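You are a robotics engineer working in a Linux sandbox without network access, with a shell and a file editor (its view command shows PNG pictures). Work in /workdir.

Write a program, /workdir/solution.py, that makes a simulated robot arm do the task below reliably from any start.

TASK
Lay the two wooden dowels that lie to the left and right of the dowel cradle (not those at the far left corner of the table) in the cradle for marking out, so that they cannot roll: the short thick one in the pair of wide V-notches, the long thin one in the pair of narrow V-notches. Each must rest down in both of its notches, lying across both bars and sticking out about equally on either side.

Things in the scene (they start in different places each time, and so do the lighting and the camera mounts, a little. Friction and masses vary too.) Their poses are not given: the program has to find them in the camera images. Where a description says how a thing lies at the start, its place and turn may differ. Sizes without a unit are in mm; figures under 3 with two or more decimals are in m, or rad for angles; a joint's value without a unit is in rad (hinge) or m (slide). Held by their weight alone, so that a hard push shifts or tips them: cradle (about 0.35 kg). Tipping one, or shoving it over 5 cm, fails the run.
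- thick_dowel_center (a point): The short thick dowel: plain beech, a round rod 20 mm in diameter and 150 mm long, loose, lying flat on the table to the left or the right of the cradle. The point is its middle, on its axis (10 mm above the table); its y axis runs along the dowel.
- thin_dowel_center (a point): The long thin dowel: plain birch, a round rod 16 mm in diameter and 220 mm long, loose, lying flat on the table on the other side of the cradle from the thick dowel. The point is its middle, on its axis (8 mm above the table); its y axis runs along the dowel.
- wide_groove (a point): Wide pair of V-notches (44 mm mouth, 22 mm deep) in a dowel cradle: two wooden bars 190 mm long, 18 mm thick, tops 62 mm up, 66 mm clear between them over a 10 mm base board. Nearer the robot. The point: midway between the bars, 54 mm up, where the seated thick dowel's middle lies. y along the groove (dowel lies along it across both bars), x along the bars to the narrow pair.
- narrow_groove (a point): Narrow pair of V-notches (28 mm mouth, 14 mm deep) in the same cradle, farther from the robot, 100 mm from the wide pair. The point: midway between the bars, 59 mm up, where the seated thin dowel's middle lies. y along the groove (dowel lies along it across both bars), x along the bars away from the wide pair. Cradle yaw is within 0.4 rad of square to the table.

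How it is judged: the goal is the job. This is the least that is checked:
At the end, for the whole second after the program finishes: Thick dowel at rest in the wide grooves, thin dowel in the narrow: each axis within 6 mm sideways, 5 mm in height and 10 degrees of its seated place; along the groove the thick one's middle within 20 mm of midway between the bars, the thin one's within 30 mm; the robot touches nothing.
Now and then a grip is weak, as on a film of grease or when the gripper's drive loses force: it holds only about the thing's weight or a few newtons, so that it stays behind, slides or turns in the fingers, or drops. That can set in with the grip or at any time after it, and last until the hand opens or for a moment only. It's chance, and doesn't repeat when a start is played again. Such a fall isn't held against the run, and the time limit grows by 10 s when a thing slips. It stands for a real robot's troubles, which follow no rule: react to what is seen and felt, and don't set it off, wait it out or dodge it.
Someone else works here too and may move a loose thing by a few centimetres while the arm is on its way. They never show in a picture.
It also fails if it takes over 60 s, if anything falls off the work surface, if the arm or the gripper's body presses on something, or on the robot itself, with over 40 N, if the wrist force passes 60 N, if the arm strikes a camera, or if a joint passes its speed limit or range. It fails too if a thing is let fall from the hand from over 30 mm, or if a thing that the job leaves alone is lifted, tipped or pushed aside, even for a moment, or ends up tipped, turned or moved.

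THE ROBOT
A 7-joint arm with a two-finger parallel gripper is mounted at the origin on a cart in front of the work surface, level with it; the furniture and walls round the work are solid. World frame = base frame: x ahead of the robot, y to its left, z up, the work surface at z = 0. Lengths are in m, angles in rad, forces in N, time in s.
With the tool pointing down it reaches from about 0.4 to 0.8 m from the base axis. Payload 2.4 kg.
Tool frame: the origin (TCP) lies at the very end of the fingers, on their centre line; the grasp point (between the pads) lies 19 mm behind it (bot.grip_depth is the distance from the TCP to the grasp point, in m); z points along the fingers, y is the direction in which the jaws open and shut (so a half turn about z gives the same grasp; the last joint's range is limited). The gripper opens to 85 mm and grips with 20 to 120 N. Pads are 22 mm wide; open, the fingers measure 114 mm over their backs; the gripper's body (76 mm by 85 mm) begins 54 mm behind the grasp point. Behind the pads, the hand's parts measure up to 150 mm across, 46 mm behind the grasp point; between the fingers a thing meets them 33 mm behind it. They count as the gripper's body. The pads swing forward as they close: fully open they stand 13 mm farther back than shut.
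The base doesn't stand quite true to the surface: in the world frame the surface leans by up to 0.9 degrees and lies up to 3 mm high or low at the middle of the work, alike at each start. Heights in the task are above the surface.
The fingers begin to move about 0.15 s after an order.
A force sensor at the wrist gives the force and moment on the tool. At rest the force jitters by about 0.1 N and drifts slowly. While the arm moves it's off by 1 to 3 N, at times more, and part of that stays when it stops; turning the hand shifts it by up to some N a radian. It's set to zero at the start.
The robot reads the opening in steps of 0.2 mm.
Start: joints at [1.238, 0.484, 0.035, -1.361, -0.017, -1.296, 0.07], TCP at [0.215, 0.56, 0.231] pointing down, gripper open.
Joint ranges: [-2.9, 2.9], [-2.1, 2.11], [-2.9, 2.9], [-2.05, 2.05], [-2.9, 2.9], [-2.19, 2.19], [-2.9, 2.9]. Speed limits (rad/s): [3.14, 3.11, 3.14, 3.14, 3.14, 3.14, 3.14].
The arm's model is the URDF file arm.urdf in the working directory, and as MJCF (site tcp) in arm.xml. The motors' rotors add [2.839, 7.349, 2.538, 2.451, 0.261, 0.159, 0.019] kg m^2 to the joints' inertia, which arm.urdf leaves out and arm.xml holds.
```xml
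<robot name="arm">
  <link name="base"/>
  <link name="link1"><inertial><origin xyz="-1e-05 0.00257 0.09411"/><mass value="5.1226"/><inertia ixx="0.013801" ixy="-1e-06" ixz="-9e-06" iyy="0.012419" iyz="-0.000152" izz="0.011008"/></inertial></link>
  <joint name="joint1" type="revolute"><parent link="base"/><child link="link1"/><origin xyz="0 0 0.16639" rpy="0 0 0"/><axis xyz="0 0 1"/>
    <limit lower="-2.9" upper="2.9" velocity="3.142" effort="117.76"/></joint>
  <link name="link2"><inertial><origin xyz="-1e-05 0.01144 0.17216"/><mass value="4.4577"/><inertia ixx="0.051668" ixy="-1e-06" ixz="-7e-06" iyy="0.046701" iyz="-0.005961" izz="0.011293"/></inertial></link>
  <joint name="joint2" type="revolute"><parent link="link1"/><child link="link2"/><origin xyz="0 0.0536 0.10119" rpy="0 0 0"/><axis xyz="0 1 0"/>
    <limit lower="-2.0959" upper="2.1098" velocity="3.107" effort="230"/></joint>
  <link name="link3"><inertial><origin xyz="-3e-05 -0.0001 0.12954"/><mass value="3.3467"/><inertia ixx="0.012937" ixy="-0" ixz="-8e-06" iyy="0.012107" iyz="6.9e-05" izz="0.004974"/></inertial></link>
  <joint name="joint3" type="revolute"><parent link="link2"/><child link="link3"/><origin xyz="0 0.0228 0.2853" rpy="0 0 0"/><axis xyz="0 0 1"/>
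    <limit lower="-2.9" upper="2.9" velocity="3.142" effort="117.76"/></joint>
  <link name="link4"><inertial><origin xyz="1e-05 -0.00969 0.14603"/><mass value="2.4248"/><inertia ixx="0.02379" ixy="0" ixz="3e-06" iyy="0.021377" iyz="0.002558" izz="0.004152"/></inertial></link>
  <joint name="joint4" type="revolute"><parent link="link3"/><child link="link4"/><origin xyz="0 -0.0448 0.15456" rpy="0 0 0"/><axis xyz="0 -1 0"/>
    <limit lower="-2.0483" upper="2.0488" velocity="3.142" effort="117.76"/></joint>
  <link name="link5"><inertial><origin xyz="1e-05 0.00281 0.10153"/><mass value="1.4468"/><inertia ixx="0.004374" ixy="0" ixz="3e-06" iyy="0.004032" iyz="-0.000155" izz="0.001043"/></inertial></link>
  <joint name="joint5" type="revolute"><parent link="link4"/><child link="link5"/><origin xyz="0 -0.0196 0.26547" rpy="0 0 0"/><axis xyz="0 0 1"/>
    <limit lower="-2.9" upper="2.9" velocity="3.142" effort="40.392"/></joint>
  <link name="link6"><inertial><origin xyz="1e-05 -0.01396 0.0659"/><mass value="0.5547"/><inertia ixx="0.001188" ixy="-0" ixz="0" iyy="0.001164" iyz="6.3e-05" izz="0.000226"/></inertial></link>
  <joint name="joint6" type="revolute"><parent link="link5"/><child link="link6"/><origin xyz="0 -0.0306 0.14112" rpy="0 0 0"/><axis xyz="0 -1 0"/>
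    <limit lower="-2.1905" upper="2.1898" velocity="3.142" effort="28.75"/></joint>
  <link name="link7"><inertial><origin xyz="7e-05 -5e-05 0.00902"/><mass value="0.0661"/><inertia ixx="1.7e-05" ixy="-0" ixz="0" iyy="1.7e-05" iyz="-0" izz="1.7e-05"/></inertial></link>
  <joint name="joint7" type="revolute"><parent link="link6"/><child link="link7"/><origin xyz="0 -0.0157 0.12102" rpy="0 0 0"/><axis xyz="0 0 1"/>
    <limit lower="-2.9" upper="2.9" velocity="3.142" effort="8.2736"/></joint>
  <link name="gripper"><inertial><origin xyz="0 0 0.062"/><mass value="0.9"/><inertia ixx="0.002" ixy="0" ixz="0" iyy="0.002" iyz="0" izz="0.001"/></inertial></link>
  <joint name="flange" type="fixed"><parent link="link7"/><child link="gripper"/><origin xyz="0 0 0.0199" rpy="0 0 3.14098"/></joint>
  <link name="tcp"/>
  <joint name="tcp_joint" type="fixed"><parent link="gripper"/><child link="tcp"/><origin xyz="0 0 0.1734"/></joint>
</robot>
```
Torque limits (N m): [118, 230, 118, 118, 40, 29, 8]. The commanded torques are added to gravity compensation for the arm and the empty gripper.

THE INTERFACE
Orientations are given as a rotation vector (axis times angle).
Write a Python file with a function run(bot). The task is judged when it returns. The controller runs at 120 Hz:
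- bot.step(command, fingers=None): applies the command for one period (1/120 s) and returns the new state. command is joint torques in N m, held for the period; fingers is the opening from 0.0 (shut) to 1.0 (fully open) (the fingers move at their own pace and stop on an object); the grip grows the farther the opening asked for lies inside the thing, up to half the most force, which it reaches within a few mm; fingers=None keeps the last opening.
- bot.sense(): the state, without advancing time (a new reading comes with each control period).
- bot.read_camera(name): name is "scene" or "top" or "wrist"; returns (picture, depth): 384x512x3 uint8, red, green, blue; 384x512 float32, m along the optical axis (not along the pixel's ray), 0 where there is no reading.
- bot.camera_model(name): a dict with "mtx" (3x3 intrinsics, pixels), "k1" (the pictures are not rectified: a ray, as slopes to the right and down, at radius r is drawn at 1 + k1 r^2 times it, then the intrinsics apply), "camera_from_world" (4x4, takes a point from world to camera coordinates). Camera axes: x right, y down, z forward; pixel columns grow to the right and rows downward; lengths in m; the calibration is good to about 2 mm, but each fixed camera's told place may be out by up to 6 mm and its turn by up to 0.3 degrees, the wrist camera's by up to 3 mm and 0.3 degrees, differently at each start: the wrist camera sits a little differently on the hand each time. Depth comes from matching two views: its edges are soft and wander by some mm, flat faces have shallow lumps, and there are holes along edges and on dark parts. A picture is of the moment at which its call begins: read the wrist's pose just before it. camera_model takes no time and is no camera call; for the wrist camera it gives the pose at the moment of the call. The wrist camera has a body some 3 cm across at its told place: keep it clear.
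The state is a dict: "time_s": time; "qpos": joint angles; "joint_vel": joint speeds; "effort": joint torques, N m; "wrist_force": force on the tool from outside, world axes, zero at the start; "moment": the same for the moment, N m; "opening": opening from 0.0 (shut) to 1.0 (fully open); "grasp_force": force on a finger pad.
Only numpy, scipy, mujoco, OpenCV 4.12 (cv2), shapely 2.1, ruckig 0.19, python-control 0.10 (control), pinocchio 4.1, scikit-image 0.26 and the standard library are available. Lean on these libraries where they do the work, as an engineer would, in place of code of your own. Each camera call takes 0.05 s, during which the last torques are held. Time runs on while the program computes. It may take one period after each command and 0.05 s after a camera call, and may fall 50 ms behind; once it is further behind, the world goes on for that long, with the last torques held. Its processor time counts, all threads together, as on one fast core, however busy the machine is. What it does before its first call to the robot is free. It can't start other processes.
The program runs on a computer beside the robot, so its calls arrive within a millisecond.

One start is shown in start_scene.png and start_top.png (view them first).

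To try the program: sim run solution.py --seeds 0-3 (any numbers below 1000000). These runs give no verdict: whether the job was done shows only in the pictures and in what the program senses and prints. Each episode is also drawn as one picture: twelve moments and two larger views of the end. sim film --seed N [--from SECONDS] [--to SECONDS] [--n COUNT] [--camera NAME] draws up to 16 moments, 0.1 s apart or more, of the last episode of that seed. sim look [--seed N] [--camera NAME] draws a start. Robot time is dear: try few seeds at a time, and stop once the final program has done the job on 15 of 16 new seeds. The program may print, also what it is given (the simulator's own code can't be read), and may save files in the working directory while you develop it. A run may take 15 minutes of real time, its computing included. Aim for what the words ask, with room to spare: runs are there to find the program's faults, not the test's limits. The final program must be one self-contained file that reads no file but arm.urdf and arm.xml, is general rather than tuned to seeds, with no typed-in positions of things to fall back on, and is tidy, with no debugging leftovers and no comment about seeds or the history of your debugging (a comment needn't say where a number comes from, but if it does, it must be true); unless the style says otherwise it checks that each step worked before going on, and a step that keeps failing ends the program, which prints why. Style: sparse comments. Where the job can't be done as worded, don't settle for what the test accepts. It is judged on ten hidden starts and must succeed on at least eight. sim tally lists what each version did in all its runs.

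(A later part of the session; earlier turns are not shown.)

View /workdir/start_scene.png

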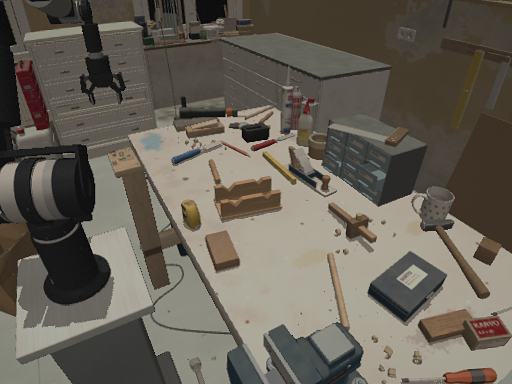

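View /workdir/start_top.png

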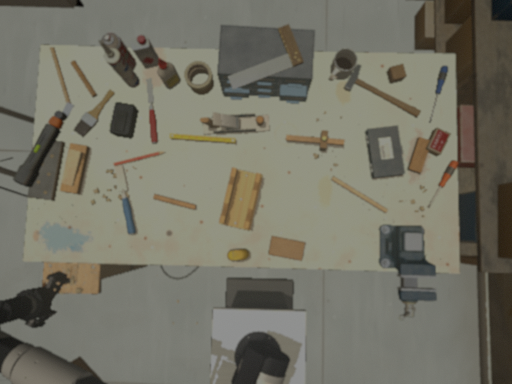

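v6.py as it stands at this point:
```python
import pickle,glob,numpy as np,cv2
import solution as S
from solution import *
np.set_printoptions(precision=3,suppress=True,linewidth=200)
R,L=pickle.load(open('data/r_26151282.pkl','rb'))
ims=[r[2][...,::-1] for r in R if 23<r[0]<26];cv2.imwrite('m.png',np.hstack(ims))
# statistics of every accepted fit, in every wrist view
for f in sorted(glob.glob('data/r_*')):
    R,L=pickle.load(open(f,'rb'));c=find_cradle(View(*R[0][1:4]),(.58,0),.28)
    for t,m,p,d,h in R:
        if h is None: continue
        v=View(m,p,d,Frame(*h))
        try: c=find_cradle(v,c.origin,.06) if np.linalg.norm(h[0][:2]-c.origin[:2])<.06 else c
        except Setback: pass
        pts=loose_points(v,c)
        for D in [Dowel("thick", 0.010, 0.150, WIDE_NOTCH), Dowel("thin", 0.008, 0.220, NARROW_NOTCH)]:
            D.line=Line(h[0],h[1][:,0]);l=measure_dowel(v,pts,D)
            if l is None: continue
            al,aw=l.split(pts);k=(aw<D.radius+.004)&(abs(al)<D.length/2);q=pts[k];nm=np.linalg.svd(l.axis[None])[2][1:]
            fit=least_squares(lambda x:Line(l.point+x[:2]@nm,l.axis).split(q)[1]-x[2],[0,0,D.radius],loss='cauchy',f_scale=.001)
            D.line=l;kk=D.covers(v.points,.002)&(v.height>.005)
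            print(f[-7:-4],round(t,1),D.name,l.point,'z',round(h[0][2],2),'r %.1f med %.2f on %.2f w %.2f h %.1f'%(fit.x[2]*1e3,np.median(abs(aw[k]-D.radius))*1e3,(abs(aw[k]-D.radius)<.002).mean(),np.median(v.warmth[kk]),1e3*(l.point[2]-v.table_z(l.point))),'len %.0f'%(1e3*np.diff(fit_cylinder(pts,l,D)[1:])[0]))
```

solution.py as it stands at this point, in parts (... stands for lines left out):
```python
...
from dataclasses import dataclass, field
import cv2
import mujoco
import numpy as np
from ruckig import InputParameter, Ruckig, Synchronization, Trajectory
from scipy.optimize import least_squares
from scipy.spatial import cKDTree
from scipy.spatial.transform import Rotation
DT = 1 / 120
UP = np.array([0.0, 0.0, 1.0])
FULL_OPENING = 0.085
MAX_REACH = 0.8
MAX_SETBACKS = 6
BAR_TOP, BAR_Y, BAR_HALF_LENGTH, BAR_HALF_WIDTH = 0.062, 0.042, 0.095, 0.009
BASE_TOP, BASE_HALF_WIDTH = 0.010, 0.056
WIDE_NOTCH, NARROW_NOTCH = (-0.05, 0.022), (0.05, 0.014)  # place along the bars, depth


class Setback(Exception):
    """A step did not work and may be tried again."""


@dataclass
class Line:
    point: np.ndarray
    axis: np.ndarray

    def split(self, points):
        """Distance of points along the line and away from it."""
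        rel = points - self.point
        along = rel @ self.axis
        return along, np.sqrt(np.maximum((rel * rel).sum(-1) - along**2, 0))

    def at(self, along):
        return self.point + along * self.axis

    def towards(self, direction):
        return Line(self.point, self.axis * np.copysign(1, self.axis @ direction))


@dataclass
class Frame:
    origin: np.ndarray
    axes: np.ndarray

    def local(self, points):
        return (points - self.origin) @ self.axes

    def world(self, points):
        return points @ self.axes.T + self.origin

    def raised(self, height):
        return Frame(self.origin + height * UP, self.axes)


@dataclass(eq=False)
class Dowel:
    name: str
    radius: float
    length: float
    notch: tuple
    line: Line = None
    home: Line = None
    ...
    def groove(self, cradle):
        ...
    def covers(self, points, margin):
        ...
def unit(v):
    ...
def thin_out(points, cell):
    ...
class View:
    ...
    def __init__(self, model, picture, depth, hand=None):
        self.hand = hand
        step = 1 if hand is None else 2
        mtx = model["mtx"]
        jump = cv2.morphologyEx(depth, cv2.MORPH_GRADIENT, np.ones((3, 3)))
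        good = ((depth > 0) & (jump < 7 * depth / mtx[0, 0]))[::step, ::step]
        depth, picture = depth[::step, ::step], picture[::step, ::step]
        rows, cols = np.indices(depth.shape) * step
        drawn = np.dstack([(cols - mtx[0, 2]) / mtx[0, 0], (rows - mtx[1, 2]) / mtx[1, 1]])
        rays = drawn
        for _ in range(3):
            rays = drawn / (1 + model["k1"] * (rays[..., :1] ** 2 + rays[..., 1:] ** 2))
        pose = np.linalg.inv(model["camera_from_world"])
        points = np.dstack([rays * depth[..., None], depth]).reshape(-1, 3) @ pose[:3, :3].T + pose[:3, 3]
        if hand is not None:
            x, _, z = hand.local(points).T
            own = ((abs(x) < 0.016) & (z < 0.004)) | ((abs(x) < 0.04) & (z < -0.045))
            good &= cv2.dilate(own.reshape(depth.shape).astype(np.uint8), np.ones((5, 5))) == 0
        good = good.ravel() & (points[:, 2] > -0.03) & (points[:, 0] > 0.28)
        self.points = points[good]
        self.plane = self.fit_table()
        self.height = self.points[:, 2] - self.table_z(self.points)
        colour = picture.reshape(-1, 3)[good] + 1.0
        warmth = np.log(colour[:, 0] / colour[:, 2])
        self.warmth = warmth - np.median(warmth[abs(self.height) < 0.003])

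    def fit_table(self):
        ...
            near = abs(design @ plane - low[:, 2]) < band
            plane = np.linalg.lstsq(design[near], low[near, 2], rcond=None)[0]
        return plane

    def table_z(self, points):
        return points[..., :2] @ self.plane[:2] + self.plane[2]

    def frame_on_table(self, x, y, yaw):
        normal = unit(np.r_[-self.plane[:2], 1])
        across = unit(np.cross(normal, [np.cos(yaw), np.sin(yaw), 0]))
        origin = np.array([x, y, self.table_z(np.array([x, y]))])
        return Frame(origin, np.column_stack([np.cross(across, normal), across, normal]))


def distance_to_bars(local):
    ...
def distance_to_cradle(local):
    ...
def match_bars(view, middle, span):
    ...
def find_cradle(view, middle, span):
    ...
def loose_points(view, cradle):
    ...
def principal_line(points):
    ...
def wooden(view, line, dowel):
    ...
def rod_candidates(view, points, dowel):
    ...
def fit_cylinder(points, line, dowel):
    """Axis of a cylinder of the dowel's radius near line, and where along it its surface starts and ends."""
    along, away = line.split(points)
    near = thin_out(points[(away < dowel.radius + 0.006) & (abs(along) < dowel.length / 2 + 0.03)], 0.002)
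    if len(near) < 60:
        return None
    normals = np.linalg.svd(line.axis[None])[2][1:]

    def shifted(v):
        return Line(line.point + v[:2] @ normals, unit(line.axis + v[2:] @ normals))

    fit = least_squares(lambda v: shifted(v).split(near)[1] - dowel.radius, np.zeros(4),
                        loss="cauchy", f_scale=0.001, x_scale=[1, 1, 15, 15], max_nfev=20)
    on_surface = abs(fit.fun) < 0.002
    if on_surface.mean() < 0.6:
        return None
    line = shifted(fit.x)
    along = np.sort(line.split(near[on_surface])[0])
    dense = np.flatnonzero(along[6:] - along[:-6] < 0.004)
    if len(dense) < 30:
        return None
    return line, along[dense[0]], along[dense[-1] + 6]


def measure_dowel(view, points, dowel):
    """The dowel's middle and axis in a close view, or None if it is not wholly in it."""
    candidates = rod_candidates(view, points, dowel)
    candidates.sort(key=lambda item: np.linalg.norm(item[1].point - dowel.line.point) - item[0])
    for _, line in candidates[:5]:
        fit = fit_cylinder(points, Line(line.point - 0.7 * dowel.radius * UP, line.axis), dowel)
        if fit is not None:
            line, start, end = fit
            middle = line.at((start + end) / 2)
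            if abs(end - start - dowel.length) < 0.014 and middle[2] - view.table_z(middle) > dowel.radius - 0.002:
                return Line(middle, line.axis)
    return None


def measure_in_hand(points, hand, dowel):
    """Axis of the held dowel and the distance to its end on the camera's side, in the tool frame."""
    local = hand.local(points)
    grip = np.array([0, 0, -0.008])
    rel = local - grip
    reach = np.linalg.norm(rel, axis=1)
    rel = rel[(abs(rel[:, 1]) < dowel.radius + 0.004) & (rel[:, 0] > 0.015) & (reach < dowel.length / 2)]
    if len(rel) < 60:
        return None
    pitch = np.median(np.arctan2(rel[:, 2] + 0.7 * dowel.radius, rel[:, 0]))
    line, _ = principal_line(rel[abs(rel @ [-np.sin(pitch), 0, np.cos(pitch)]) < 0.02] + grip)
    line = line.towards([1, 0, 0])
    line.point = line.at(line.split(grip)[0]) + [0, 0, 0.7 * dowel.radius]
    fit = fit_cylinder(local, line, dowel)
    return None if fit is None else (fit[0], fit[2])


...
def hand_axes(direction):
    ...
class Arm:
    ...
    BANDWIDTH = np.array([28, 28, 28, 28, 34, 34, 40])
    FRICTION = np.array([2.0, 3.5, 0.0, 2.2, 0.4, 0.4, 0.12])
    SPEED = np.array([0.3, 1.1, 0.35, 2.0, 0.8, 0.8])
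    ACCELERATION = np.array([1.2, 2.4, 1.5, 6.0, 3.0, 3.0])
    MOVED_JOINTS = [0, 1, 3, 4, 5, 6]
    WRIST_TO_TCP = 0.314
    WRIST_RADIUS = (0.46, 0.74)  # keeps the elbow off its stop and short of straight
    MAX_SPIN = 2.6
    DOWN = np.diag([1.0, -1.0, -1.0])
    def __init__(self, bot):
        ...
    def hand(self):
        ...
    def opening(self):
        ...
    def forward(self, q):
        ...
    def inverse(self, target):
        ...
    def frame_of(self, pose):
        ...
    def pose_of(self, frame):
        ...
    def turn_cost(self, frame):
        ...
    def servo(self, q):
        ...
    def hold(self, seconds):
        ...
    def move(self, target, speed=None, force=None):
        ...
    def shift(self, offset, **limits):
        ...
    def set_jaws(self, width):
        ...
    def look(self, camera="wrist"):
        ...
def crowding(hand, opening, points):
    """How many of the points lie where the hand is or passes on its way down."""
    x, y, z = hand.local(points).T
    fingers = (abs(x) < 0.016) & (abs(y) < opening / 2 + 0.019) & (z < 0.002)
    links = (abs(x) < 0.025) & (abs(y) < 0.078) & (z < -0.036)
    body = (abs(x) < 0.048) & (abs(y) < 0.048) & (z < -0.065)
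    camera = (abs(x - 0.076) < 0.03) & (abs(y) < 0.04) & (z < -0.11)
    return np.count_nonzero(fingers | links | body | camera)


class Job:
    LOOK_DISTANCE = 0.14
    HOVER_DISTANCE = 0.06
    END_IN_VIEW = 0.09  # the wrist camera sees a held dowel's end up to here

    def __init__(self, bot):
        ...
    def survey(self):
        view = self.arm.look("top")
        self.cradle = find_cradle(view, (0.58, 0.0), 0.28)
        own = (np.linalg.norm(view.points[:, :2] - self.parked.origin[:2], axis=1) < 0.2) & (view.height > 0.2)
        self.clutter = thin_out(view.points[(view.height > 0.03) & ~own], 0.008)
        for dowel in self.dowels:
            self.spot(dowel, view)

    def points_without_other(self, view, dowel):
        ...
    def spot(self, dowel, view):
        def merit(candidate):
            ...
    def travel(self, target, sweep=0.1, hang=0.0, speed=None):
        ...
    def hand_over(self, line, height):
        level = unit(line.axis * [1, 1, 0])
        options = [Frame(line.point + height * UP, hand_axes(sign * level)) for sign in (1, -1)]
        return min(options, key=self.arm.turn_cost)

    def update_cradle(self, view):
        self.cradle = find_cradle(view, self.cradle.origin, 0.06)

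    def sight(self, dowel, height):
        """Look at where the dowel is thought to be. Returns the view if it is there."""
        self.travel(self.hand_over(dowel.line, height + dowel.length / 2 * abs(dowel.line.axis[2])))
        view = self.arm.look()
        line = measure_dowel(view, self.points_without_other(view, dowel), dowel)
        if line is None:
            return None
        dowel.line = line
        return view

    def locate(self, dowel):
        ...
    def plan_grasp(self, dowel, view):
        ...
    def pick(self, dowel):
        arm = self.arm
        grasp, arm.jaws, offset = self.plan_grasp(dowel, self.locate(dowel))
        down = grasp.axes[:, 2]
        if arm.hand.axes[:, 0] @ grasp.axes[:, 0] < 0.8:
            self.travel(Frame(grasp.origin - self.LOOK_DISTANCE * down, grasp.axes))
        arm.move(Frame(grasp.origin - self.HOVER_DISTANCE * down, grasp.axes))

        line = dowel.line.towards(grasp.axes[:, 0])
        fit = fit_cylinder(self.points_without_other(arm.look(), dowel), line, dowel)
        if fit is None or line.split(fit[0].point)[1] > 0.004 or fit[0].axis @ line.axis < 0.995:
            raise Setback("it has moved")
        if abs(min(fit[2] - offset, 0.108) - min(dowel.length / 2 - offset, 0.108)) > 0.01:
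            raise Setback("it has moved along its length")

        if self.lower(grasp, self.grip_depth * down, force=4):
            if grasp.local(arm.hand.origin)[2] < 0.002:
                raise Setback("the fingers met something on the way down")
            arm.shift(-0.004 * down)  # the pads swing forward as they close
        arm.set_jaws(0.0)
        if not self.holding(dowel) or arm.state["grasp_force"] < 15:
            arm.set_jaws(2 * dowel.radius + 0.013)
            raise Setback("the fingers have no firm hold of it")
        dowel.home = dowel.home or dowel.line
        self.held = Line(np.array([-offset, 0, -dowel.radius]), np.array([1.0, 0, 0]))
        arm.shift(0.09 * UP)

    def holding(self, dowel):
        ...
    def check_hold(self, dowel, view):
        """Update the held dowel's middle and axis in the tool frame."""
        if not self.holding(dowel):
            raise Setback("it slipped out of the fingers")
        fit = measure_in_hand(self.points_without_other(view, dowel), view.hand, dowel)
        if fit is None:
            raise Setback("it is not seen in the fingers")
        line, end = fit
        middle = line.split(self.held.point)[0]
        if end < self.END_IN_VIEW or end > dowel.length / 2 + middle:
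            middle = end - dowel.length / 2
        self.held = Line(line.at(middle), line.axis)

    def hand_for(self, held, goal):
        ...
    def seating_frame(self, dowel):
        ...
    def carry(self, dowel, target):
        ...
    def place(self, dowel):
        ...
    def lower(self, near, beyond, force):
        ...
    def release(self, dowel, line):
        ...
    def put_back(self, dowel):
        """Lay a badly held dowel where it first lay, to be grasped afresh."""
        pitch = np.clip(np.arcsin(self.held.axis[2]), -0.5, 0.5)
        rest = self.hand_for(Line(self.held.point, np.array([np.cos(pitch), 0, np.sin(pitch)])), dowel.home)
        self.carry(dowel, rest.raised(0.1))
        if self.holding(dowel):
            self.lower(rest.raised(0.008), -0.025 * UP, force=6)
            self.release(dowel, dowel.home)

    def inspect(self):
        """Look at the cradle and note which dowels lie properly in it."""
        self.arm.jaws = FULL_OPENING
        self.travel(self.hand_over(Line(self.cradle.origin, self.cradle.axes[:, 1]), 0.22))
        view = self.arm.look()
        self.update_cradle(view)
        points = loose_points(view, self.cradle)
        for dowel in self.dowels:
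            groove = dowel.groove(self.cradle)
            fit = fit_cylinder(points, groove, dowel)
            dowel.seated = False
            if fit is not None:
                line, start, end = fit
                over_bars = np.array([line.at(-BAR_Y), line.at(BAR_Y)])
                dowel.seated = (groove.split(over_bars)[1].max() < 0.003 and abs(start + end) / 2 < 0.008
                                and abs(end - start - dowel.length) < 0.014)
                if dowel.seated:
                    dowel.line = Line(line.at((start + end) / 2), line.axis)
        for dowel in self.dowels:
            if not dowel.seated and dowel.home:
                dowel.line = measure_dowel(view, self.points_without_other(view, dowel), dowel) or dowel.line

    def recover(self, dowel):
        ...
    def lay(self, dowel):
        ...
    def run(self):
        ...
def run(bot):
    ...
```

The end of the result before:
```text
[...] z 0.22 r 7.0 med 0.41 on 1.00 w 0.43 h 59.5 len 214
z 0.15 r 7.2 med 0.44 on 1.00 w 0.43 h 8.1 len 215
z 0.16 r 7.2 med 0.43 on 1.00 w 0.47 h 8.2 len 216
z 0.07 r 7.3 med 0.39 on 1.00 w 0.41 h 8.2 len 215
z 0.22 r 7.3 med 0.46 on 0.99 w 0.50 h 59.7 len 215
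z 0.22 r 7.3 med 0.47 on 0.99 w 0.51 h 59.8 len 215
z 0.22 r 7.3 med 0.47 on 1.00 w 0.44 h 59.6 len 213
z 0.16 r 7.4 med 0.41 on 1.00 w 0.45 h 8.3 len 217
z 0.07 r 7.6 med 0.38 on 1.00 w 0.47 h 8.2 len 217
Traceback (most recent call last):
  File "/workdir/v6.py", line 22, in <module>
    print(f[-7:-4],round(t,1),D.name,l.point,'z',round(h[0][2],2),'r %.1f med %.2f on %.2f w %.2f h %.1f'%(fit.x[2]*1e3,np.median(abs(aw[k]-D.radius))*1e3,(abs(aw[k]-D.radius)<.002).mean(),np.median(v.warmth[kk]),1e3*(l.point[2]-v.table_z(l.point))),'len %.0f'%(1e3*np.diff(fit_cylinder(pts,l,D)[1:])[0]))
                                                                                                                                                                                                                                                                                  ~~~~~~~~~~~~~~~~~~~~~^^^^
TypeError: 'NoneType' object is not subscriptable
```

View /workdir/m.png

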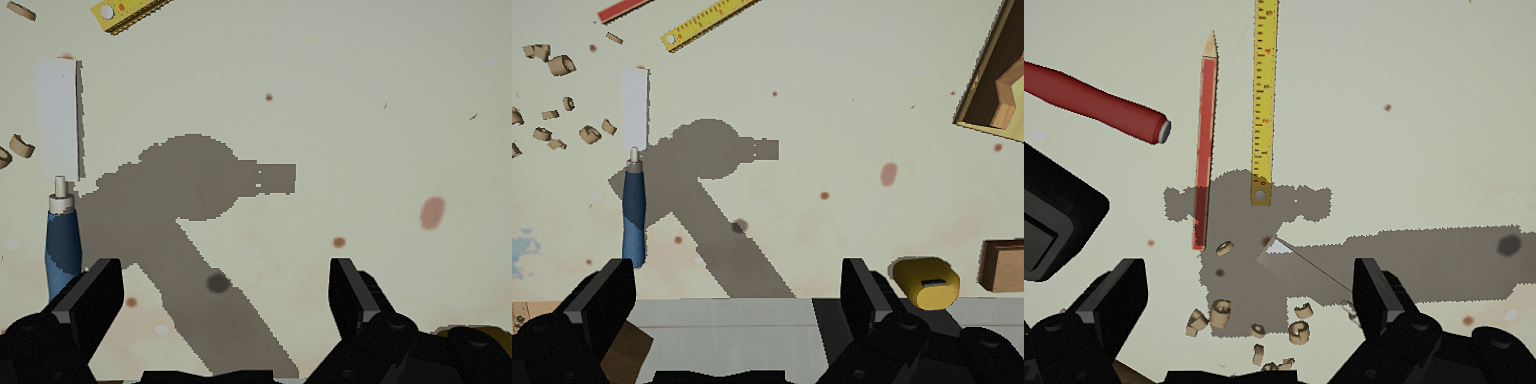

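```bash
cd /workdir; sed -i "s/,'len %.0f'.*/)/" v6.py; python3 v6.py > stats.txt; wc -l stats.txt; python3 - <<'E'
import re
rows=[l.strip() for l in open('stats.txt')]
for nm,r0 in(('thick',10),('thin',8)):
    R=[(l,)+tuple(map(float,re.search(r' r (\S+) med (\S+) on (\S+) w (\S+) h (\S+)',l).groups())) for l in rows if nm in l]
    ok=[x for x in R if -1.15<x[1]-r0<0 and x[3]>.96];print(nm,len(ok),'r',min(x[1] for x in ok),max(x[1] for x in ok),'w',min(x[4] for x in ok),max(x[4] for x in ok),'med',max(x[2] for x in ok))
    for x in R:
        if x not in ok and not(nm=='thick' and x[5]>75 and x[1]<7.9): print('  ',x[0])
E
```

```text
146 stats.txt
thick 55 r 8.9 9.9 w 0.33 0.74 med 0.49
   259 17.5 thick [0.588 0.016 0.053] z 0.08 r 7.4 med 0.50 on 1.00 w 0.32 h 57.8
   282 16.7 thick [ 0.773 -0.129  0.024] z 0.22 r 9.4 med 0.83 on 0.93 w 0.50 h 25.2
   282 24.7 thick [0.626 0.378 0.017] z 0.29 r 13.4 med 0.86 on 0.82 w 0.86 h 10.9
   042 30.8 thick [ 0.675 -0.201  0.007] z 0.16 r 9.7 med 0.54 on 0.93 w 0.41 h 10.1
   042 31.6 thick [ 0.677 -0.203  0.007] z 0.07 r 9.7 med 0.41 on 0.94 w 0.43 h 10.1
   042 37.2 thick [0.672 0.175 0.059] z 0.08 r 7.7 med 0.47 on 1.00 w 0.30 h 57.6
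thin 50 r 6.9 7.7 w 0.27 0.55 med 0.56
   415 12.5 thin [ 0.5   -0.431  0.012] z 0.07 r 9.2 med 1.19 on 0.72 w 0.54 h 16.5
   818 3.5 thin [0.578 0.436 0.016] z 0.16 r 8.3 med 0.55 on 0.92 w 0.50 h 12.6
   125 12.4 thin [0.673 0.001 0.05 ] z 0.22 r 8.5 med 0.44 on 0.98 w 0.31 h 53.1
   042 24.7 thin [0.666 0.147 0.06 ] z 0.22 r 6.8 med 0.50 on 0.99 w 0.29 h 59.4
   346 23.7 thin [ 0.539 -0.027  0.041] z 0.22 r 6.2 med 0.45 on 0.98 w 0.29 h 41.5
   346 29.8 thin [ 0.538 -0.026  0.041] z 0.22 r 6.5 med 0.44 on 0.99 w 0.28 h 42.0
```

```bash
cd /workdir; python3 - <<'E'
s=open('solution.py').read()
def rep(a,b):
    global s
    assert s.count(a)==1,(a,s.count(a)); s=s.replace(a,b)
rep('''@dataclass(eq=False)
class Dowel:''','''@dataclass
class Cylinder:
    """A fitted axis, where along it the surface seen starts and ends, and the median error of the fit."""
    line: Line
    start: float
    end: float
    misfit: float

    def centred(self):
        return Line(self.line.at((self.start + self.end) / 2), self.line.axis)

    def is_whole(self, dowel):
        return abs(self.end - self.start - dowel.length) < 0.014


@dataclass(eq=False)
class Dowel:''')
rep('''        self.hand = hand
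        step''','''        self.model, self.hand, self.size = model, hand, np.array(depth.shape[::-1])
        step''')
rep('''    def frame_on_table(''','''    def shows(self, points):
        pixels = np.c_[points, np.ones(len(points))] @ (self.model["mtx"] @ self.model["camera_from_world"][:3]).T
        pixels = pixels[:, :2] / pixels[:, 2:]
        return ((pixels > 8) & (pixels < self.size - 8)).all()

    def frame_on_table(''')
rep('''    """Axis of a cylinder of the dowel's radius near line, and where along it its surface starts and ends."""''','''    """The cylinder of the dowel's radius near line, or None."""''')
rep("    return line, along[dense[0]], along[dense[-1] + 6]\n","    return Cylinder(line, along[dense[0]], along[dense[-1] + 6], np.median(abs(fit.fun)))\n")
a=s.index("def measure_dowel(");b=s.index("def measure_in_hand(")
s=s[:a]+'''def measure_dowel(view, points, dowel, cradle):
    """The dowel's middle and axis, if the view shows it whole and resting on the table or the cradle."""
    candidates = rod_candidates(view, points, dowel)
    candidates.sort(key=lambda item: np.linalg.norm(item[1].point - dowel.line.point) - item[0])
    for _, line in candidates[:5]:
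        fit = fit_cylinder(points, Line(line.point - 0.7 * dowel.radius * UP, line.axis), dowel)
        if fit is None or not fit.is_whole(dowel) or fit.misfit > 0.00075:
            continue
        spine = fit.line.at(np.linspace(fit.start, fit.end, 25)[:, None])
        on_table = -0.002 < (spine[:, 2] - view.table_z(spine)).min() - dowel.radius < 0.004
        on_cradle = distance_to_cradle(cradle.local(spine)).min() < dowel.radius + 0.008
        if view.shows(spine) and (on_table or on_cradle):
            return fit.centred()
    return None


'''+s[b:]
rep('''"""Axis of the held dowel and the distance to its end on the camera's side, in the tool frame."""''','''"""The part of the held dowel on the camera's side of the fingers, in the tool frame, or None."""''')
rep('''    return None if fit is None else (fit[0], fit[2])
''','''    return fit if fit is not None and fit.line.split(np.array([0, 0, -0.018]))[1] < 0.025 else None
''')
rep("measure_dowel(view, self.points_without_other(view, dowel), dowel)\n        if line is None","self.measure(dowel, view)\n        if line is None")
rep("measure_dowel(view, self.points_without_other(view, dowel), dowel) or dowel.line","self.measure(dowel, view) or dowel.line")
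rep('''    def sight(self''','''    def measure(self, dowel, view):
        return measure_dowel(view, self.points_without_other(view, dowel), dowel, self.cradle)

    def sight(self''')
rep("line.split(fit[0].point)[1] > 0.004 or fit[0].axis @ line.axis","line.split(fit.line.point)[1] > 0.004 or fit.line.axis @ line.axis")
rep("        if abs(min(fit[2] - offset, 0.108) - min(dowel.length / 2 - offset, 0.108)) > 0.01:","        seen, expected = np.minimum(np.array([fit.end, dowel.length / 2]) - offset, self.END_SEEN_HOVERING)\n        if abs(seen - expected) > 0.01:")
rep("    END_IN_VIEW = 0.09  # the wrist camera sees a held dowel's end up to here\n","    END_SEEN_HOVERING, END_SEEN_HOLDING = 0.108, 0.09  # how far along tool x a dowel's end is still in view\n")
rep('''        line, end = fit
        middle = line.split(self.held.point)[0]
        if end < self.END_IN_VIEW or end > dowel.length / 2 + middle:
            middle = end - dowel.length / 2
        self.held = Line(line.at(middle), line.axis)''','''        middle = fit.line.split(self.held.point)[0]
        if fit.end < self.END_SEEN_HOLDING or fit.end > dowel.length / 2 + middle:
            middle = fit.end - dowel.length / 2
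        self.held = Line(fit.line.at(middle), fit.line.axis)''')
a=s.index("            dowel.seated = False\n");b=s.index("        for dowel in self.dowels:\n            if not dowel.seated and dowel.home")
s=s[:a]+'''            dowel.seated = False
            if fit is not None and fit.is_whole(dowel):
                line = fit.centred()
                along, away = groove.split(line.at(np.array([[-BAR_Y], [BAR_Y]])))
                if away.max() < 0.003 and abs(along.mean()) < 0.008:
                    dowel.seated, dowel.line = True, line
'''+s[b:]
rep("self.lower(rest.raised(0.008), -0.025 * UP, force=6)","self.lower(rest.raised(0.018), -0.035 * UP, force=6)")
open('solution.py','w').write(s)
E
sed -i 's/measure_dowel(v,pts,D)/measure_dowel(v,pts,D,c)/' v6.py; cp stats.txt stats0.txt; python3 v6.py > stats.txt; diff stats0.txt stats.txt; sed -n '/^class Job/,$p' solution.py
```

```text
3,5d2
< 259 5.4 thick [0.51  0.371 0.096] z 0.1 r 7.6 med 0.42 on 1.00 w 0.38 h 96.0
< 259 6.8 thick [ 0.564 -0.029  0.131] z 0.13 r 7.5 med 0.42 on 1.00 w 0.50 h 135.6
< 259 7.5 thick [ 0.568 -0.038  0.075] z 0.08 r 7.7 med 0.41 on 1.00 w 0.51 h 79.8
9d5
< 259 17.5 thick [0.588 0.016 0.053] z 0.08 r 7.4 med 0.50 on 1.00 w 0.32 h 57.8
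17d12
< 060 16.0 thick [ 0.544 -0.327  0.093] z 0.09 r 7.7 med 0.42 on 1.00 w 0.44 h 95.7
19d13
< 060 18.1 thick [ 0.703 -0.137  0.078] z 0.07 r 7.6 med 0.41 on 1.00 w 0.43 h 80.2
24,26d17
< 415 5.5 thick [0.554 0.372 0.099] z 0.1 r 7.5 med 0.41 on 1.00 w 0.41 h 95.5
< 415 7.0 thick [0.664 0.075 0.127] z 0.12 r 7.5 med 0.40 on 1.00 w 0.44 h 127.8
< 415 7.7 thick [0.659 0.067 0.08 ] z 0.08 r 7.6 med 0.40 on 1.00 w 0.45 h 80.3
30d20
< 415 12.5 thin [ 0.5   -0.431  0.012] z 0.07 r 9.2 med 1.19 on 0.72 w 0.54 h 16.5
34d23
< 818 3.5 thin [0.578 0.436 0.016] z 0.16 r 8.3 med 0.55 on 0.92 w 0.50 h 12.6
39d27
< 818 16.8 thick [ 0.518 -0.218  0.093] z 0.09 r 7.7 med 0.40 on 1.00 w 0.38 h 95.8
41d28
< 818 18.9 thick [0.658 0.06  0.079] z 0.08 r 7.8 med 0.39 on 1.00 w 0.38 h 80.3
49d35
< 663 15.8 thick [ 0.447 -0.276  0.093] z 0.09 r 7.5 med 0.41 on 1.00 w 0.53 h 95.7
51d36
< 663 18.1 thick [ 0.635 -0.022  0.079] z 0.08 r 7.5 med 0.41 on 1.00 w 0.55 h 80.1
59d43
< 085 15.6 thick [ 0.422 -0.237  0.092] z 0.09 r 7.6 med 0.39 on 1.00 w 0.31 h 96.3
69d52
< 085 23.4 thick [ 0.584 -0.136  0.075] z 0.06 r 7.6 med 0.39 on 1.00 w 0.31 h 79.6
74d56
< 125 5.6 thick [0.616 0.316 0.096] z 0.1 r 7.5 med 0.41 on 1.00 w 0.31 h 95.6
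81,83d62
< 125 29.2 thick [0.58  0.36  0.097] z 0.1 r 7.5 med 0.41 on 1.00 w 0.30 h 95.6
< 125 30.9 thick [ 0.647 -0.03   0.129] z 0.13 r 7.4 med 0.40 on 1.00 w 0.30 h 132.1
< 125 31.6 thick [ 0.647 -0.029  0.076] z 0.08 r 7.5 med 0.44 on 1.00 w 0.30 h 79.9
94,97d72
< 282 12.1 thick [0.584 0.155 0.098] z 0.09 r 7.4 med 0.42 on 1.00 w 0.38 h 95.3
< 282 13.4 thick [ 0.685 -0.073  0.127] z 0.12 r 7.5 med 0.42 on 1.00 w 0.40 h 127.0
< 282 14.0 thick [ 0.657 -0.061  0.08 ] z 0.08 r 7.5 med 0.41 on 1.00 w 0.40 h 80.0
< 282 16.7 thick [ 0.773 -0.129  0.024] z 0.22 r 9.4 med 0.83 on 0.93 w 0.50 h 25.2
102d76
< 282 24.7 thick [0.626 0.378 0.017] z 0.29 r 13.4 med 0.86 on 0.82 w 0.86 h 10.9
109,110d82
< 042 5.4 thick [0.375 0.356 0.101] z 0.1 r 7.6 med 0.43 on 1.00 w 0.31 h 95.7
< 042 8.3 thin [0.519 0.304 0.012] z 0.15 r 7.3 med 0.42 on 1.00 w 0.28 h 8.2
112,114d83
< 042 12.1 thick [0.521 0.331 0.1  ] z 0.1 r 7.4 med 0.41 on 1.00 w 0.30 h 95.7
< 042 13.6 thick [0.7   0.149 0.138] z 0.13 r 7.5 med 0.41 on 1.00 w 0.35 h 137.2
< 042 14.3 thick [0.671 0.17  0.081] z 0.08 r 7.5 med 0.41 on 1.00 w 0.34 h 80.0
133d101
< 346 20.8 thick [ 0.484 -0.252  0.093] z 0.09 r 7.5 med 0.42 on 1.00 w 0.29 h 95.6
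139d106
< 346 34.0 thick [ 0.537 -0.028  0.127] z 0.1 r 7.8 med 0.40 on 1.00 w 0.29 h 128.2
142d108
< 346 42.3 thick [ 0.483 -0.243  0.093] z 0.09 r 7.6 med 0.42 on 1.00 w 0.29 h 95.7
144d109
< 346 45.1 thick [0.56  0.062 0.08 ] z 0.08 r 7.5 med 0.43 on 1.00 w 0.29 h 80.1
class Job:
    LOOK_DISTANCE = 0.14
    HOVER_DISTANCE = 0.06
    END_SEEN_HOVERING, END_SEEN_HOLDING = 0.108, 0.09  # how far along tool x a dowel's end is still in view

    def __init__(self, bot):
        self.arm = Arm(bot)
        self.grip_depth = bot.grip_depth
        self.parked = self.arm.hand
        self.dowels = [Dowel("thick dowel", 0.010, 0.150, WIDE_NOTCH), Dowel("thin dowel", 0.008, 0.220, NARROW_NOTCH)]
        self.cradle = self.clutter = self.held = None

    def survey(self):
        view = self.arm.look("top")
        self.cradle = find_cradle(view, (0.58, 0.0), 0.28)
        own = (np.linalg.norm(view.points[:, :2] - self.parked.origin[:2], axis=1) < 0.2) & (view.height > 0.2)
        self.clutter = thin_out(view.points[(view.height > 0.03) & ~own], 0.008)
        for dowel in self.dowels:
            self.spot(dowel, view)

    def points_without_other(self, view, dowel):
        points = loose_points(view, self.cradle)
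        for other in self.dowels:
            if other is not dowel and other.seated:
                points = points[~other.covers(points, 0.005)]
        return points

    def spot(self, dowel, view):
        def merit(candidate):
            score, line = candidate
            off_table = abs(line.point[2] - view.table_z(line.point) - 1.6 * dowel.radius)
            misses = sum(np.linalg.norm(line.point - miss) < 0.05 for miss in dowel.misses)
            return score - np.clip(20 * (off_table - 0.003), 0, 0.15) - 0.2 * misses

        candidates = rod_candidates(view, self.points_without_other(view, dowel), dowel)
        if not candidates:
            raise Setback(f"the top camera does not show the {dowel.name}")
        dowel.line = max(candidates, key=merit)[1]

    def travel(self, target, sweep=0.1, hang=0.0, speed=None):
        """Go to target, high enough to clear the clutter within sweep of the way."""
        arm = self.arm
        way = [arm.frame_of(pose).origin[:2] for pose in np.linspace(arm.pose, arm.pose_of(target), 15)]
        near = cKDTree(way).query(self.clutter[:, :2])[0] < sweep
        safe = max(self.clutter[near, 2].max(initial=0), self.cradle.origin[2] + BAR_TOP) + 0.03 + hang
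        if arm.pose[2] < safe - 0.005:
            arm.shift((safe - arm.pose[2]) * UP)
        if target.origin[2] < safe - 0.005:
            arm.move(target.raised(safe - target.origin[2]), speed)
        arm.move(target, speed)

    def hand_over(self, line, height):
        level = unit(line.axis * [1, 1, 0])
        options = [Frame(line.point + height * UP, hand_axes(sign * level)) for sign in (1, -1)]
        return min(options, key=self.arm.turn_cost)

    def update_cradle(self, view):
        self.cradle = find_cradle(view, self.cradle.origin, 0.06)

    def measure(self, dowel, view):
        return measure_dowel(view, self.points_without_other(view, dowel), dowel, self.cradle)

    def sight(self, dowel, height):
        """Look at where the dowel is thought to be. Returns the view if it is there."""
        self.travel(self.hand_over(dowel.line, height + dowel.length / 2 * abs(dowel.line.axis[2])))
        view = self.arm.look()
        line = self.measure(dowel, view)
        if line is None:
            return None
        dowel.line = line
        return view

    def locate(self, dowel):
        self.arm.jaws = FULL_OPENING
        view = self.sight(dowel, self.LOOK_DISTANCE)
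        if view is None and self.sight(dowel, 2 * self.LOOK_DISTANCE):
            view = self.sight(dowel, self.LOOK_DISTANCE)
        if view is None:
            self.travel(self.parked)
            overview = self.arm.look("top")
            self.update_cradle(overview)
            self.spot(dowel, overview)
            view = self.sight(dowel, self.LOOK_DISTANCE)
        if view is None:
            dowel.misses.append(dowel.line.point)
            raise Setback("it is not to be seen")
        return view

    def plan_grasp(self, dowel, view):
        """The least crowded grasp, near the middle: hand frame at the dowel's axis, opening, offset."""
        things = view.points[view.height > 0.005]
        things = things[~dowel.covers(things, 0.005) & (np.linalg.norm(things - dowel.line.point, axis=1) < 0.2)]
        things = np.vstack([thin_out(things, 0.003), self.clutter[self.clutter[:, 2] > 0.09]])
        level = unit(dowel.line.axis * [1, 1, 0])
        direction = unit(level + UP * np.clip(dowel.line.axis[2] / (dowel.line.axis @ level), -0.5, 0.5))
        options = []
        for sign in (1, -1):
            axes = hand_axes(sign * direction)
            turn = self.arm.turn_cost(Frame(dowel.line.point, axes))
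            for offset in (0, -0.01, 0.01, -0.02, 0.02, -0.035, 0.035, -0.055, 0.055):
                hand = self.arm.frame_of(self.arm.pose_of(Frame(dowel.line.at(sign * offset), axes)))
                deep = Frame(hand.world(self.grip_depth * UP), hand.axes)
                for play, penalty in ((0.026, 0), (0.013, 4)):
                    opening = 2 * dowel.radius + play
                    cost = crowding(deep, opening, things) + 500 * abs(offset) + penalty + 2 * turn
                    options.append((cost, hand, opening, offset))
        return min(options, key=lambda option: option[0])[1:]

    def pick(self, dowel):
        arm = self.arm
        grasp, arm.jaws, offset = self.plan_grasp(dowel, self.locate(dowel))
        down = grasp.axes[:, 2]
        if arm.hand.axes[:, 0] @ grasp.axes[:, 0] < 0.8:
            self.travel(Frame(grasp.origin - self.LOOK_DISTANCE * down, grasp.axes))
        arm.move(Frame(grasp.origin - self.HOVER_DISTANCE * down, grasp.axes))

        line = dowel.line.towards(grasp.axes[:, 0])
        fit = fit_cylinder(self.points_without_other(arm.look(), dowel), line, dowel)
        if fit is None or line.split(fit.line.point)[1] > 0.004 or fit.line.axis @ line.axis < 0.995:
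            raise Setback("it has moved")
        seen, expected = np.minimum(np.array([fit.end, dowel.length / 2]) - offset, self.END_SEEN_HOVERING)
        if abs(seen - expected) > 0.01:
            raise Setback("it has moved along its length")

        if self.lower(grasp, self.grip_depth * down, force=4):
            if grasp.local(arm.hand.origin)[2] < 0.002:
                raise Setback("the fingers met something on the way down")
            arm.shift(-0.004 * down)  # the pads swing forward as they close
        arm.set_jaws(0.0)
        if not self.holding(dowel) or arm.state["grasp_force"] < 15:
            arm.set_jaws(2 * dowel.radius + 0.013)
            raise Setback("the fingers have no firm hold of it")
        dowel.home = dowel.home or dowel.line
        self.held = Line(np.array([-offset, 0, -dowel.radius]), np.array([1.0, 0, 0]))
        arm.shift(0.09 * UP)

    def holding(self, dowel):
        return self.arm.jaws == 0 and dowel.radius < self.arm.opening < 2 * dowel.radius + 0.004

    def check_hold(self, dowel, view):
        """Update the held dowel's middle and axis in the tool frame."""
        if not self.holding(dowel):
            raise Setback("it slipped out of the fingers")
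        fit = measure_in_hand(self.points_without_other(view, dowel), view.hand, dowel)
        if fit is None:
            raise Setback("it is not seen in the fingers")
        middle = fit.line.split(self.held.point)[0]
        if fit.end < self.END_SEEN_HOLDING or fit.end > dowel.length / 2 + middle:
            middle = fit.end - dowel.length / 2
        self.held = Line(fit.line.at(middle), fit.line.axis)

    def hand_for(self, held, goal):
        """The hand frame that lays a line fixed in the hand on the line goal."""
        options = []
        for direction in (goal.axis, -goal.axis):
            axes = hand_axes(direction)
            axes = Rotation.align_vectors([direction], [axes @ held.axis])[0].as_matrix() @ axes
            axes = self.arm.frame_of(self.arm.pose_of(Frame(goal.point, axes))).axes
            options.append(Frame(goal.point - axes @ held.point, axes))
        return min(options, key=self.arm.turn_cost)

    def seating_frame(self, dowel):
        """The hand frame that seats the dowel, with the fingers kept clear of the bars."""
        held = self.held
        offset = held.point @ held.axis
        excess = offset - np.clip(offset, -0.012, 0.012)
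        if abs(excess) > 0.006 or abs(held.axis[2]) > 0.4:
            raise Setback("it sits too far off in the fingers")
        return self.hand_for(Line(held.at(-excess), held.axis), dowel.groove(self.cradle))

    def carry(self, dowel, target):
        reach = dowel.length / 2 + abs(self.held.point[0])
        self.travel(target, sweep=reach + 0.02, hang=reach * abs(self.held.axis[2]), speed=0.2)

    def place(self, dowel):
        arm = self.arm
        self.check_hold(dowel, arm.look())
        seat = self.seating_frame(dowel)
        self.carry(dowel, seat.raised(0.075))
        hover = BAR_TOP + dowel.radius + 0.012 - self.cradle.local(dowel.groove(self.cradle).point)[2]
        for attempt in range(6):
            view = arm.look()
            self.check_hold(dowel, view)
            self.update_cradle(view)
            seat, before = self.seating_frame(dowel), seat
            arm.move(seat.raised(hover))
            if attempt == 0 or np.linalg.norm(seat.origin - before.origin) > 0.003:
                continue
            self.lower(seat.raised(0.005), -0.009 * UP, force=3)
            if arm.hand.origin[2] < seat.origin[2] + 0.005:
                if not self.holding(dowel):
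                    raise Setback("it slipped out of the fingers")
                return self.release(dowel, dowel.groove(self.cradle))
            arm.move(seat.raised(hover))
        raise Setback("it does not go down into the notches")

    def lower(self, near, beyond, force):
        """Go down to near, then creep on by beyond until the wrist feels force. Returns whether it did."""
        if self.arm.move(near, speed=0.09, force=force + 4):
            return True
        self.arm.hold(0.05)
        return self.arm.shift(beyond, speed=0.018, force=force)

    def release(self, dowel, line):
        dowel.line = line
        self.arm.set_jaws(2 * dowel.radius + 0.02)
        self.arm.shift(0.05 * UP)

    def put_back(self, dowel):
        """Lay a badly held dowel where it first lay, to be grasped afresh."""
        pitch = np.clip(np.arcsin(self.held.axis[2]), -0.5, 0.5)
        rest = self.hand_for(Line(self.held.point, np.array([np.cos(pitch), 0, np.sin(pitch)])), dowel.home)
        self.carry(dowel, rest.raised(0.1))
        if self.holding(dowel):
            self.lower(rest.raised(0.018), -0.035 * UP, force=6)
            self.release(dowel, dowel.home)

    def inspect(self):
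        """Look at the cradle and note which dowels lie properly in it."""
        self.arm.jaws = FULL_OPENING
        self.travel(self.hand_over(Line(self.cradle.origin, self.cradle.axes[:, 1]), 0.22))
        view = self.arm.look()
        self.update_cradle(view)
        points = loose_points(view, self.cradle)
        for dowel in self.dowels:
            groove = dowel.groove(self.cradle)
            fit = fit_cylinder(points, groove, dowel)
            dowel.seated = False
            if fit is not None and fit.is_whole(dowel):
                line = fit.centred()
                along, away = groove.split(line.at(np.array([[-BAR_Y], [BAR_Y]])))
                if away.max() < 0.003 and abs(along.mean()) < 0.008:
                    dowel.seated, dowel.line = True, line
        for dowel in self.dowels:
            if not dowel.seated and dowel.home:
                dowel.line = self.measure(dowel, view) or dowel.line

    def recover(self, dowel):
        """Empty the hand, get it clear, and note where the dowel has probably gone."""
        arm = self.arm
        if self.holding(dowel):
            self.put_back(dowel)
        if arm.jaws == 0:
            hand = arm.frame_of(arm.last_grip)
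            dowel.line = Line(np.r_[hand.origin[:2], self.cradle.origin[2] + dowel.radius], hand.axes[:, 0])
        if arm.pose[2] < 0.1:
            arm.shift((0.1 - arm.pose[2]) * UP)
        if np.linalg.norm(dowel.line.point - self.cradle.origin) < 0.12:
            self.inspect()

    def lay(self, dowel):
        if dowel.setbacks:
            self.recover(dowel)
        if not dowel.seated:
            self.pick(dowel)
            self.place(dowel)
            self.inspect()
        if not dowel.seated:
            raise Setback("it does not lie properly in its notches")

    def run(self):
        for attempt in range(3):
            try:
                self.survey()
                break
            except Setback:
                if attempt == 2:
                    raise
        self.dowels.sort(key=lambda dowel: -dowel.line.point[1])
        while pending := [dowel for dowel in self.dowels if not dowel.seated]:
            dowel = pending[0]
            while not dowel.seated:
                try:
                    self.lay(dowel)
                except Setback as setback:
                    print(f"{dowel.name}: {setback}")
                    dowel.setbacks += 1
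                    if dowel.setbacks == MAX_SETBACKS:
                        if self.holding(dowel):
                            self.put_back(dowel)
                        raise Setback(f"the {dowel.name} failed {MAX_SETBACKS} times; last, {setback}") from None


def run(bot):
    job = Job(bot)
    try:
        job.run()
        print("Both dowels lie in their notches.")
    except Setback as setback:
        print(f"Stopped: {setback}")
    job.arm.hold(0.2)
```

```bash
cd /workdir; python3 - <<'E'
s=open('solution.py').read()
def rep(a,b):
    global s
    assert s.count(a)==1,(a,s.count(a)); s=s.replace(a,b)
rep("    HOVER_DISTANCE = 0.06\n","    HOVER_DISTANCE = 0.06\n    GRASP_OFFSETS = [0, -0.008, 0.008, -0.015, 0.015, -0.025, 0.025, -0.033, 0.033]\n")
rep('''        options = []
        for sign in (1, -1):
            axes = hand_axes(sign * direction)''','''        strayed = dowel.home is not None and np.linalg.norm(dowel.line.point - dowel.home.point) > 0.03
        offsets = self.GRASP_OFFSETS + ([-0.055, 0.055] if strayed else [])
        options = []
        for sign in (1, -1):
            axes = hand_axes(sign * direction)''')
rep("for offset in (0, -0.01, 0.01, -0.02, 0.02, -0.035, 0.035, -0.055, 0.055):","for offset in offsets:")
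rep("np.clip(offset, -0.012, 0.012)","np.clip(offset, -0.015, 0.015)")
rep("abs(excess) > 0.006","abs(excess) > 0.022")
rep('''        """The hand frame that seats the dowel, with the fingers kept clear of the bars."""''','''        """The hand frame that seats the dowel as near centred as the fingers fit between the bars."""''')
rep('''        print("Both dowels lie in their notches.")
''','''        for dowel in job.dowels:
            along, away = dowel.groove(job.cradle).split(dowel.line.point)
            print(f"{dowel.name}: seated, {1000 * away:.1f} mm from the groove's line, {1000 * abs(along):.1f} mm off centre")
''')
rep('''        while pending := [dowel for dowel in self.dowels if not dowel.seated]:
            dowel = pending[0]
            while not dowel.seated:
                try:
                    self.lay(dowel)
                except Setback as setback:
                    print(f"{dowel.name}: {setback}")
                    dowel.setbacks += 1
                    if dowel.setbacks == MAX_SETBACKS:
                        if self.holding(dowel):
                            self.put_back(dowel)
                        raise Setback(f"the {dowel.name} failed {MAX_SETBACKS} times; last, {setback}") from None
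''','''        while pending := [dowel for dowel in self.dowels if not dowel.seated]:
            self.persist(pending[0])
''')
rep('''    def run(self):''','''    def persist(self, dowel):
        while not dowel.seated:
            try:
                self.lay(dowel)
            except Setback as setback:
                print(f"{dowel.name}: {setback}")
                dowel.setbacks += 1
                if dowel.setbacks == MAX_SETBACKS:
                    if self.holding(dowel):
                        self.put_back(dowel)
                    raise Setback(f"the {dowel.name} failed {MAX_SETBACKS} times; last, {setback}") from None

    def run(self):''')
rep('''            print(f"{dowel.name}: seated, {1000 * away:.1f} mm from the groove's line, {1000 * abs(along):.1f} mm off centre")''','''            print(f"{dowel.name}: seated, {1000 * away:.1f} mm off its line, {1000 * abs(along):.1f} mm off centre")''')
open('solution.py','w').write(s)
E
cat > fault3.py <<'E'

_pg=Job.plan_grasp;_O=Job.GRASP_OFFSETS
def _plan(s,d,v):
    s.GRASP_OFFSETS=[.033 if d.radius>.009 else -.033] if d.home is None else _O
    return _pg(s,d,v)
Job.plan_grasp=_plan
E
cat solution.py hooks.py fault3.py > devf.py; sim run devf.py --seeds 3
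```

```text
seed 3: ran (42.18 s, 0.33 s of it while the program computed)
  peaks (forces smoothed over 0.04 s; joint_speed as a share of its limit): {'wrist_N': 9.48, 'joint_speed': 0.62}; upsets: ['thick_dowel was moved 25 mm at 6.9 s']
  printed:
    0.15 find_cradle: F[ 506.3663 -138.1529    4.2911] [ 0.9965  0.0838 -0.0072] 
    2.04 measure_dowel: L[512.7771 173.2756  10.5958] [-0.4769 -0.8789 -0.005 ] 
    2.04 plan_grasp: F[497.038  144.2713  10.4294] [0.4769 0.8789 0.005 ] 0.041999999999999996 -0.033 
    4.40 guarded True z=0.5 left=[ 0.0035 -0.0691  8.7414]
    5.06 set_jaws: None (13.3, 58.6)
    5.81 check_hold: None L[32.9989 -0.2633 -5.8781] [ 1.     -0.0017  0.0003] 58.6N
    7.58 check_hold: None L[32.9988 -0.3053 -5.8605] [ 1.     -0.0026  0.0002] 58.6N
    7.58 find_cradle: F[ 505.1756 -130.2372   -0.7047] [ 0.9978  0.0648 -0.0099] 
    8.29 check_hold: None L[32.9989 -0.2832 -5.875 ] [ 1.     -0.0017  0.0012] 58.6N
    8.29 find_cradle: F[ 505.3306 -129.8574   -0.7575] [ 0.9977  0.0676 -0.0099] 
    9.22 guarded True z=52.1 left=[0.1572 0.0091 4.1157]
    9.61 set_jaws: None (36.0, 0.0)
    10.92 find_cradle: F[ 505.2406 -130.5349   -0.6942] [ 0.9977  0.0676 -0.0098] 
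    10.92 measure_dowel: L[ 554.424  -108.329    58.6004] [-0.0663  0.9977  0.0102] 
    10.92 inspect thin dowel False err mm [-0.  19.4  0.3] ang 0.1
    thin dowel: it does not lie properly in its notches
    11.24 find_cradle: F[ 505.2695 -130.5567   -0.7052] [ 0.9977  0.0676 -0.01  ] 
    11.24 measure_dowel: L[ 554.2483 -108.4336   58.6994] [-0.0668  0.9977  0.0094] 
    11.24 inspect thin dowel False err mm [-0.2 19.4  0.4] ang 0.1
    11.93 measure_dowel: L[ 554.4984 -107.9617   58.7061] [-0.0663  0.9978  0.0092] 
    11.93 plan_grasp: F[ 554.4984 -107.9617   58.7061] [-0.0663  0.9978  0.0092] 0.041999999999999996 0 
    14.78 guarded False z=40.1 left=[0.0153 0.007  0.063 ]
    15.23 set_jaws: None (13.9, 58.4)
    15.98 check_hold: None L[ -0.0165  -0.3693 -18.3397] [ 1.      0.0003 -0.0016] 58.4N
    16.54 check_hold: None L[ -0.0162  -0.1931 -18.3254] [ 1.     -0.0019 -0.002 ] 58.4N
    16.54 find_cradle: F[ 505.0525 -129.8951   -0.6671] [ 0.9975  0.0692 -0.0101] 
    17.23 check_hold: None L[ -0.0163  -0.2486 -18.3335] [ 1.     -0.0016 -0.0012] 58.4N
    17.23 find_cradle: F[ 505.144  -129.9729   -0.7238] [ 0.9978  0.0661 -0.0101] 
    18.18 guarded True z=39.6 left=[ 0.1587 -0.0245  3.878 ]
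    18.57 set_jaws: None (36.0, 0.0)
    20.18 find_cradle: F[ 505.0178 -130.538    -0.6897] [ 0.9975  0.0706 -0.01  ] 
    20.18 inspect thin dowel True err mm [-0.2 -0.2  0.3] ang 0.2
    21.77 measure_dowel: L[ 580.8912 -271.2082    7.264 ] [-0.8943  0.4472  0.0152] 
    21.77 plan_grasp: F[ 610.4033 -285.9657    6.764 ] [ 0.8943 -0.4472 -0.0152] 0.046 0.033 
    24.27 guarded True z=-5.8 left=[0.1574 0.0611 6.167 ]
    24.93 set_jaws: None (17.7, 58.7)
    25.68 check_hold: None L[-33.6553  -0.2172  -8.2063] [ 1.     -0.0016 -0.0023] 58.6N
    27.58 check_hold: None L[-33.4826  -0.3259  -8.321 ] [ 1.      0.0022 -0.0004] 58.6N
    27.58 find_cradle: F[ 506.3171 -129.6764   -0.6595] [ 0.9977  0.0681 -0.0053] 
    28.25 check_hold: None L[-33.449   -0.0415  -8.2989] [ 1.     -0.0024 -0.0019] 58.6N
    28.25 find_cradle: F[ 506.5486 -129.3801   -0.6655] [ 0.9979  0.0646 -0.0052] 
    29.29 guarded True z=45.4 left=[-0.2235  0.151   4.2593]
    29.68 set_jaws: None (39.9, 0.0)
    31.25 find_cradle: F[ 506.5559 -129.1389   -0.7025] [ 0.9977  0.0676 -0.0054] 
    31.25 measure_dowel: L[ 455.7654 -115.4758   54.1838] [-0.0656  0.9978  0.0124] 
    31.25 inspect thin dowel True err mm [-0.1 -1.3  0.2] ang 0.1
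    31.25 inspect thick dowel False err mm [-0.  17.8  0.3] ang 0.1
    thick dowel: it does not lie properly in its notches
    31.57 find_cradle: F[ 506.7451 -129.1514   -0.6881] [ 0.9977  0.0682 -0.0053] 
    31.57 measure_dowel: L[ 455.6913 -115.1049   54.2013] [-0.0635  0.9979  0.0113] 
    31.57 inspect thin dowel True err mm [-0.3 -1.9  0.2] ang 0.2
    31.57 inspect thick dowel False err mm [-0.3 18.2  0.3] ang 0.3
    32.30 measure_dowel: L[ 455.6474 -115.1887   54.291 ] [-0.0675  0.9976  0.0118] 
    32.30 plan_grasp: F[ 456.1877 -123.1698   54.1963] [ 0.0675 -0.9976 -0.0118] 0.046 0.008 
    35.14 guarded False z=35.5 left=[0.012  0.0012 0.0442]
    35.59 set_jaws: None (18.1, 58.4)
    36.34 check_hold: None L[ -9.08    -0.1398 -18.2325] [ 1.     -0.0004 -0.0016] 58.5N
    36.92 check_hold: None L[ -9.151   -0.1106 -18.3175] [ 1.     -0.0006  0.0002] 58.5N
    36.92 find_cradle: F[ 506.946  -129.7023   -0.6751] [ 0.9977  0.0682 -0.0054] 
    37.58 check_hold: None L[ -9.0656  -0.1663 -18.3216] [ 1.      0.0002 -0.0002] 58.5N
    37.58 find_cradle: F[ 507.2374 -129.4022   -0.7218] [ 0.998   0.0634 -0.0052] 
    38.59 guarded True z=35.7 left=[-0.3095 -0.0513  4.4308]
    38.98 set_jaws: None (39.9, 0.0)
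    40.62 find_cradle: F[ 506.9259 -129.1474   -0.6806] [ 0.9976  0.0692 -0.0052] 
    40.62 inspect thin dowel True err mm [-0.1 -1.6  0.2] ang 0.2
    40.62 inspect thick dowel True err mm [ 0.  -1.   0.1] ang 0.1
    thin dowel: seated, 0.3 mm off its line, 1.6 mm off centre
    thick dowel: seated, 0.1 mm off its line, 1.0 mm off centre
    data/r_26331662.pkl maxerr [0.001  0.0006 0.0001 0.0012 0.0027 0.002  0.0044] q4min -1.946 q7 1.85 gap 0.38
seed 3 drawn, picture: /workdir/pics/film_16_3.png
1 run
```

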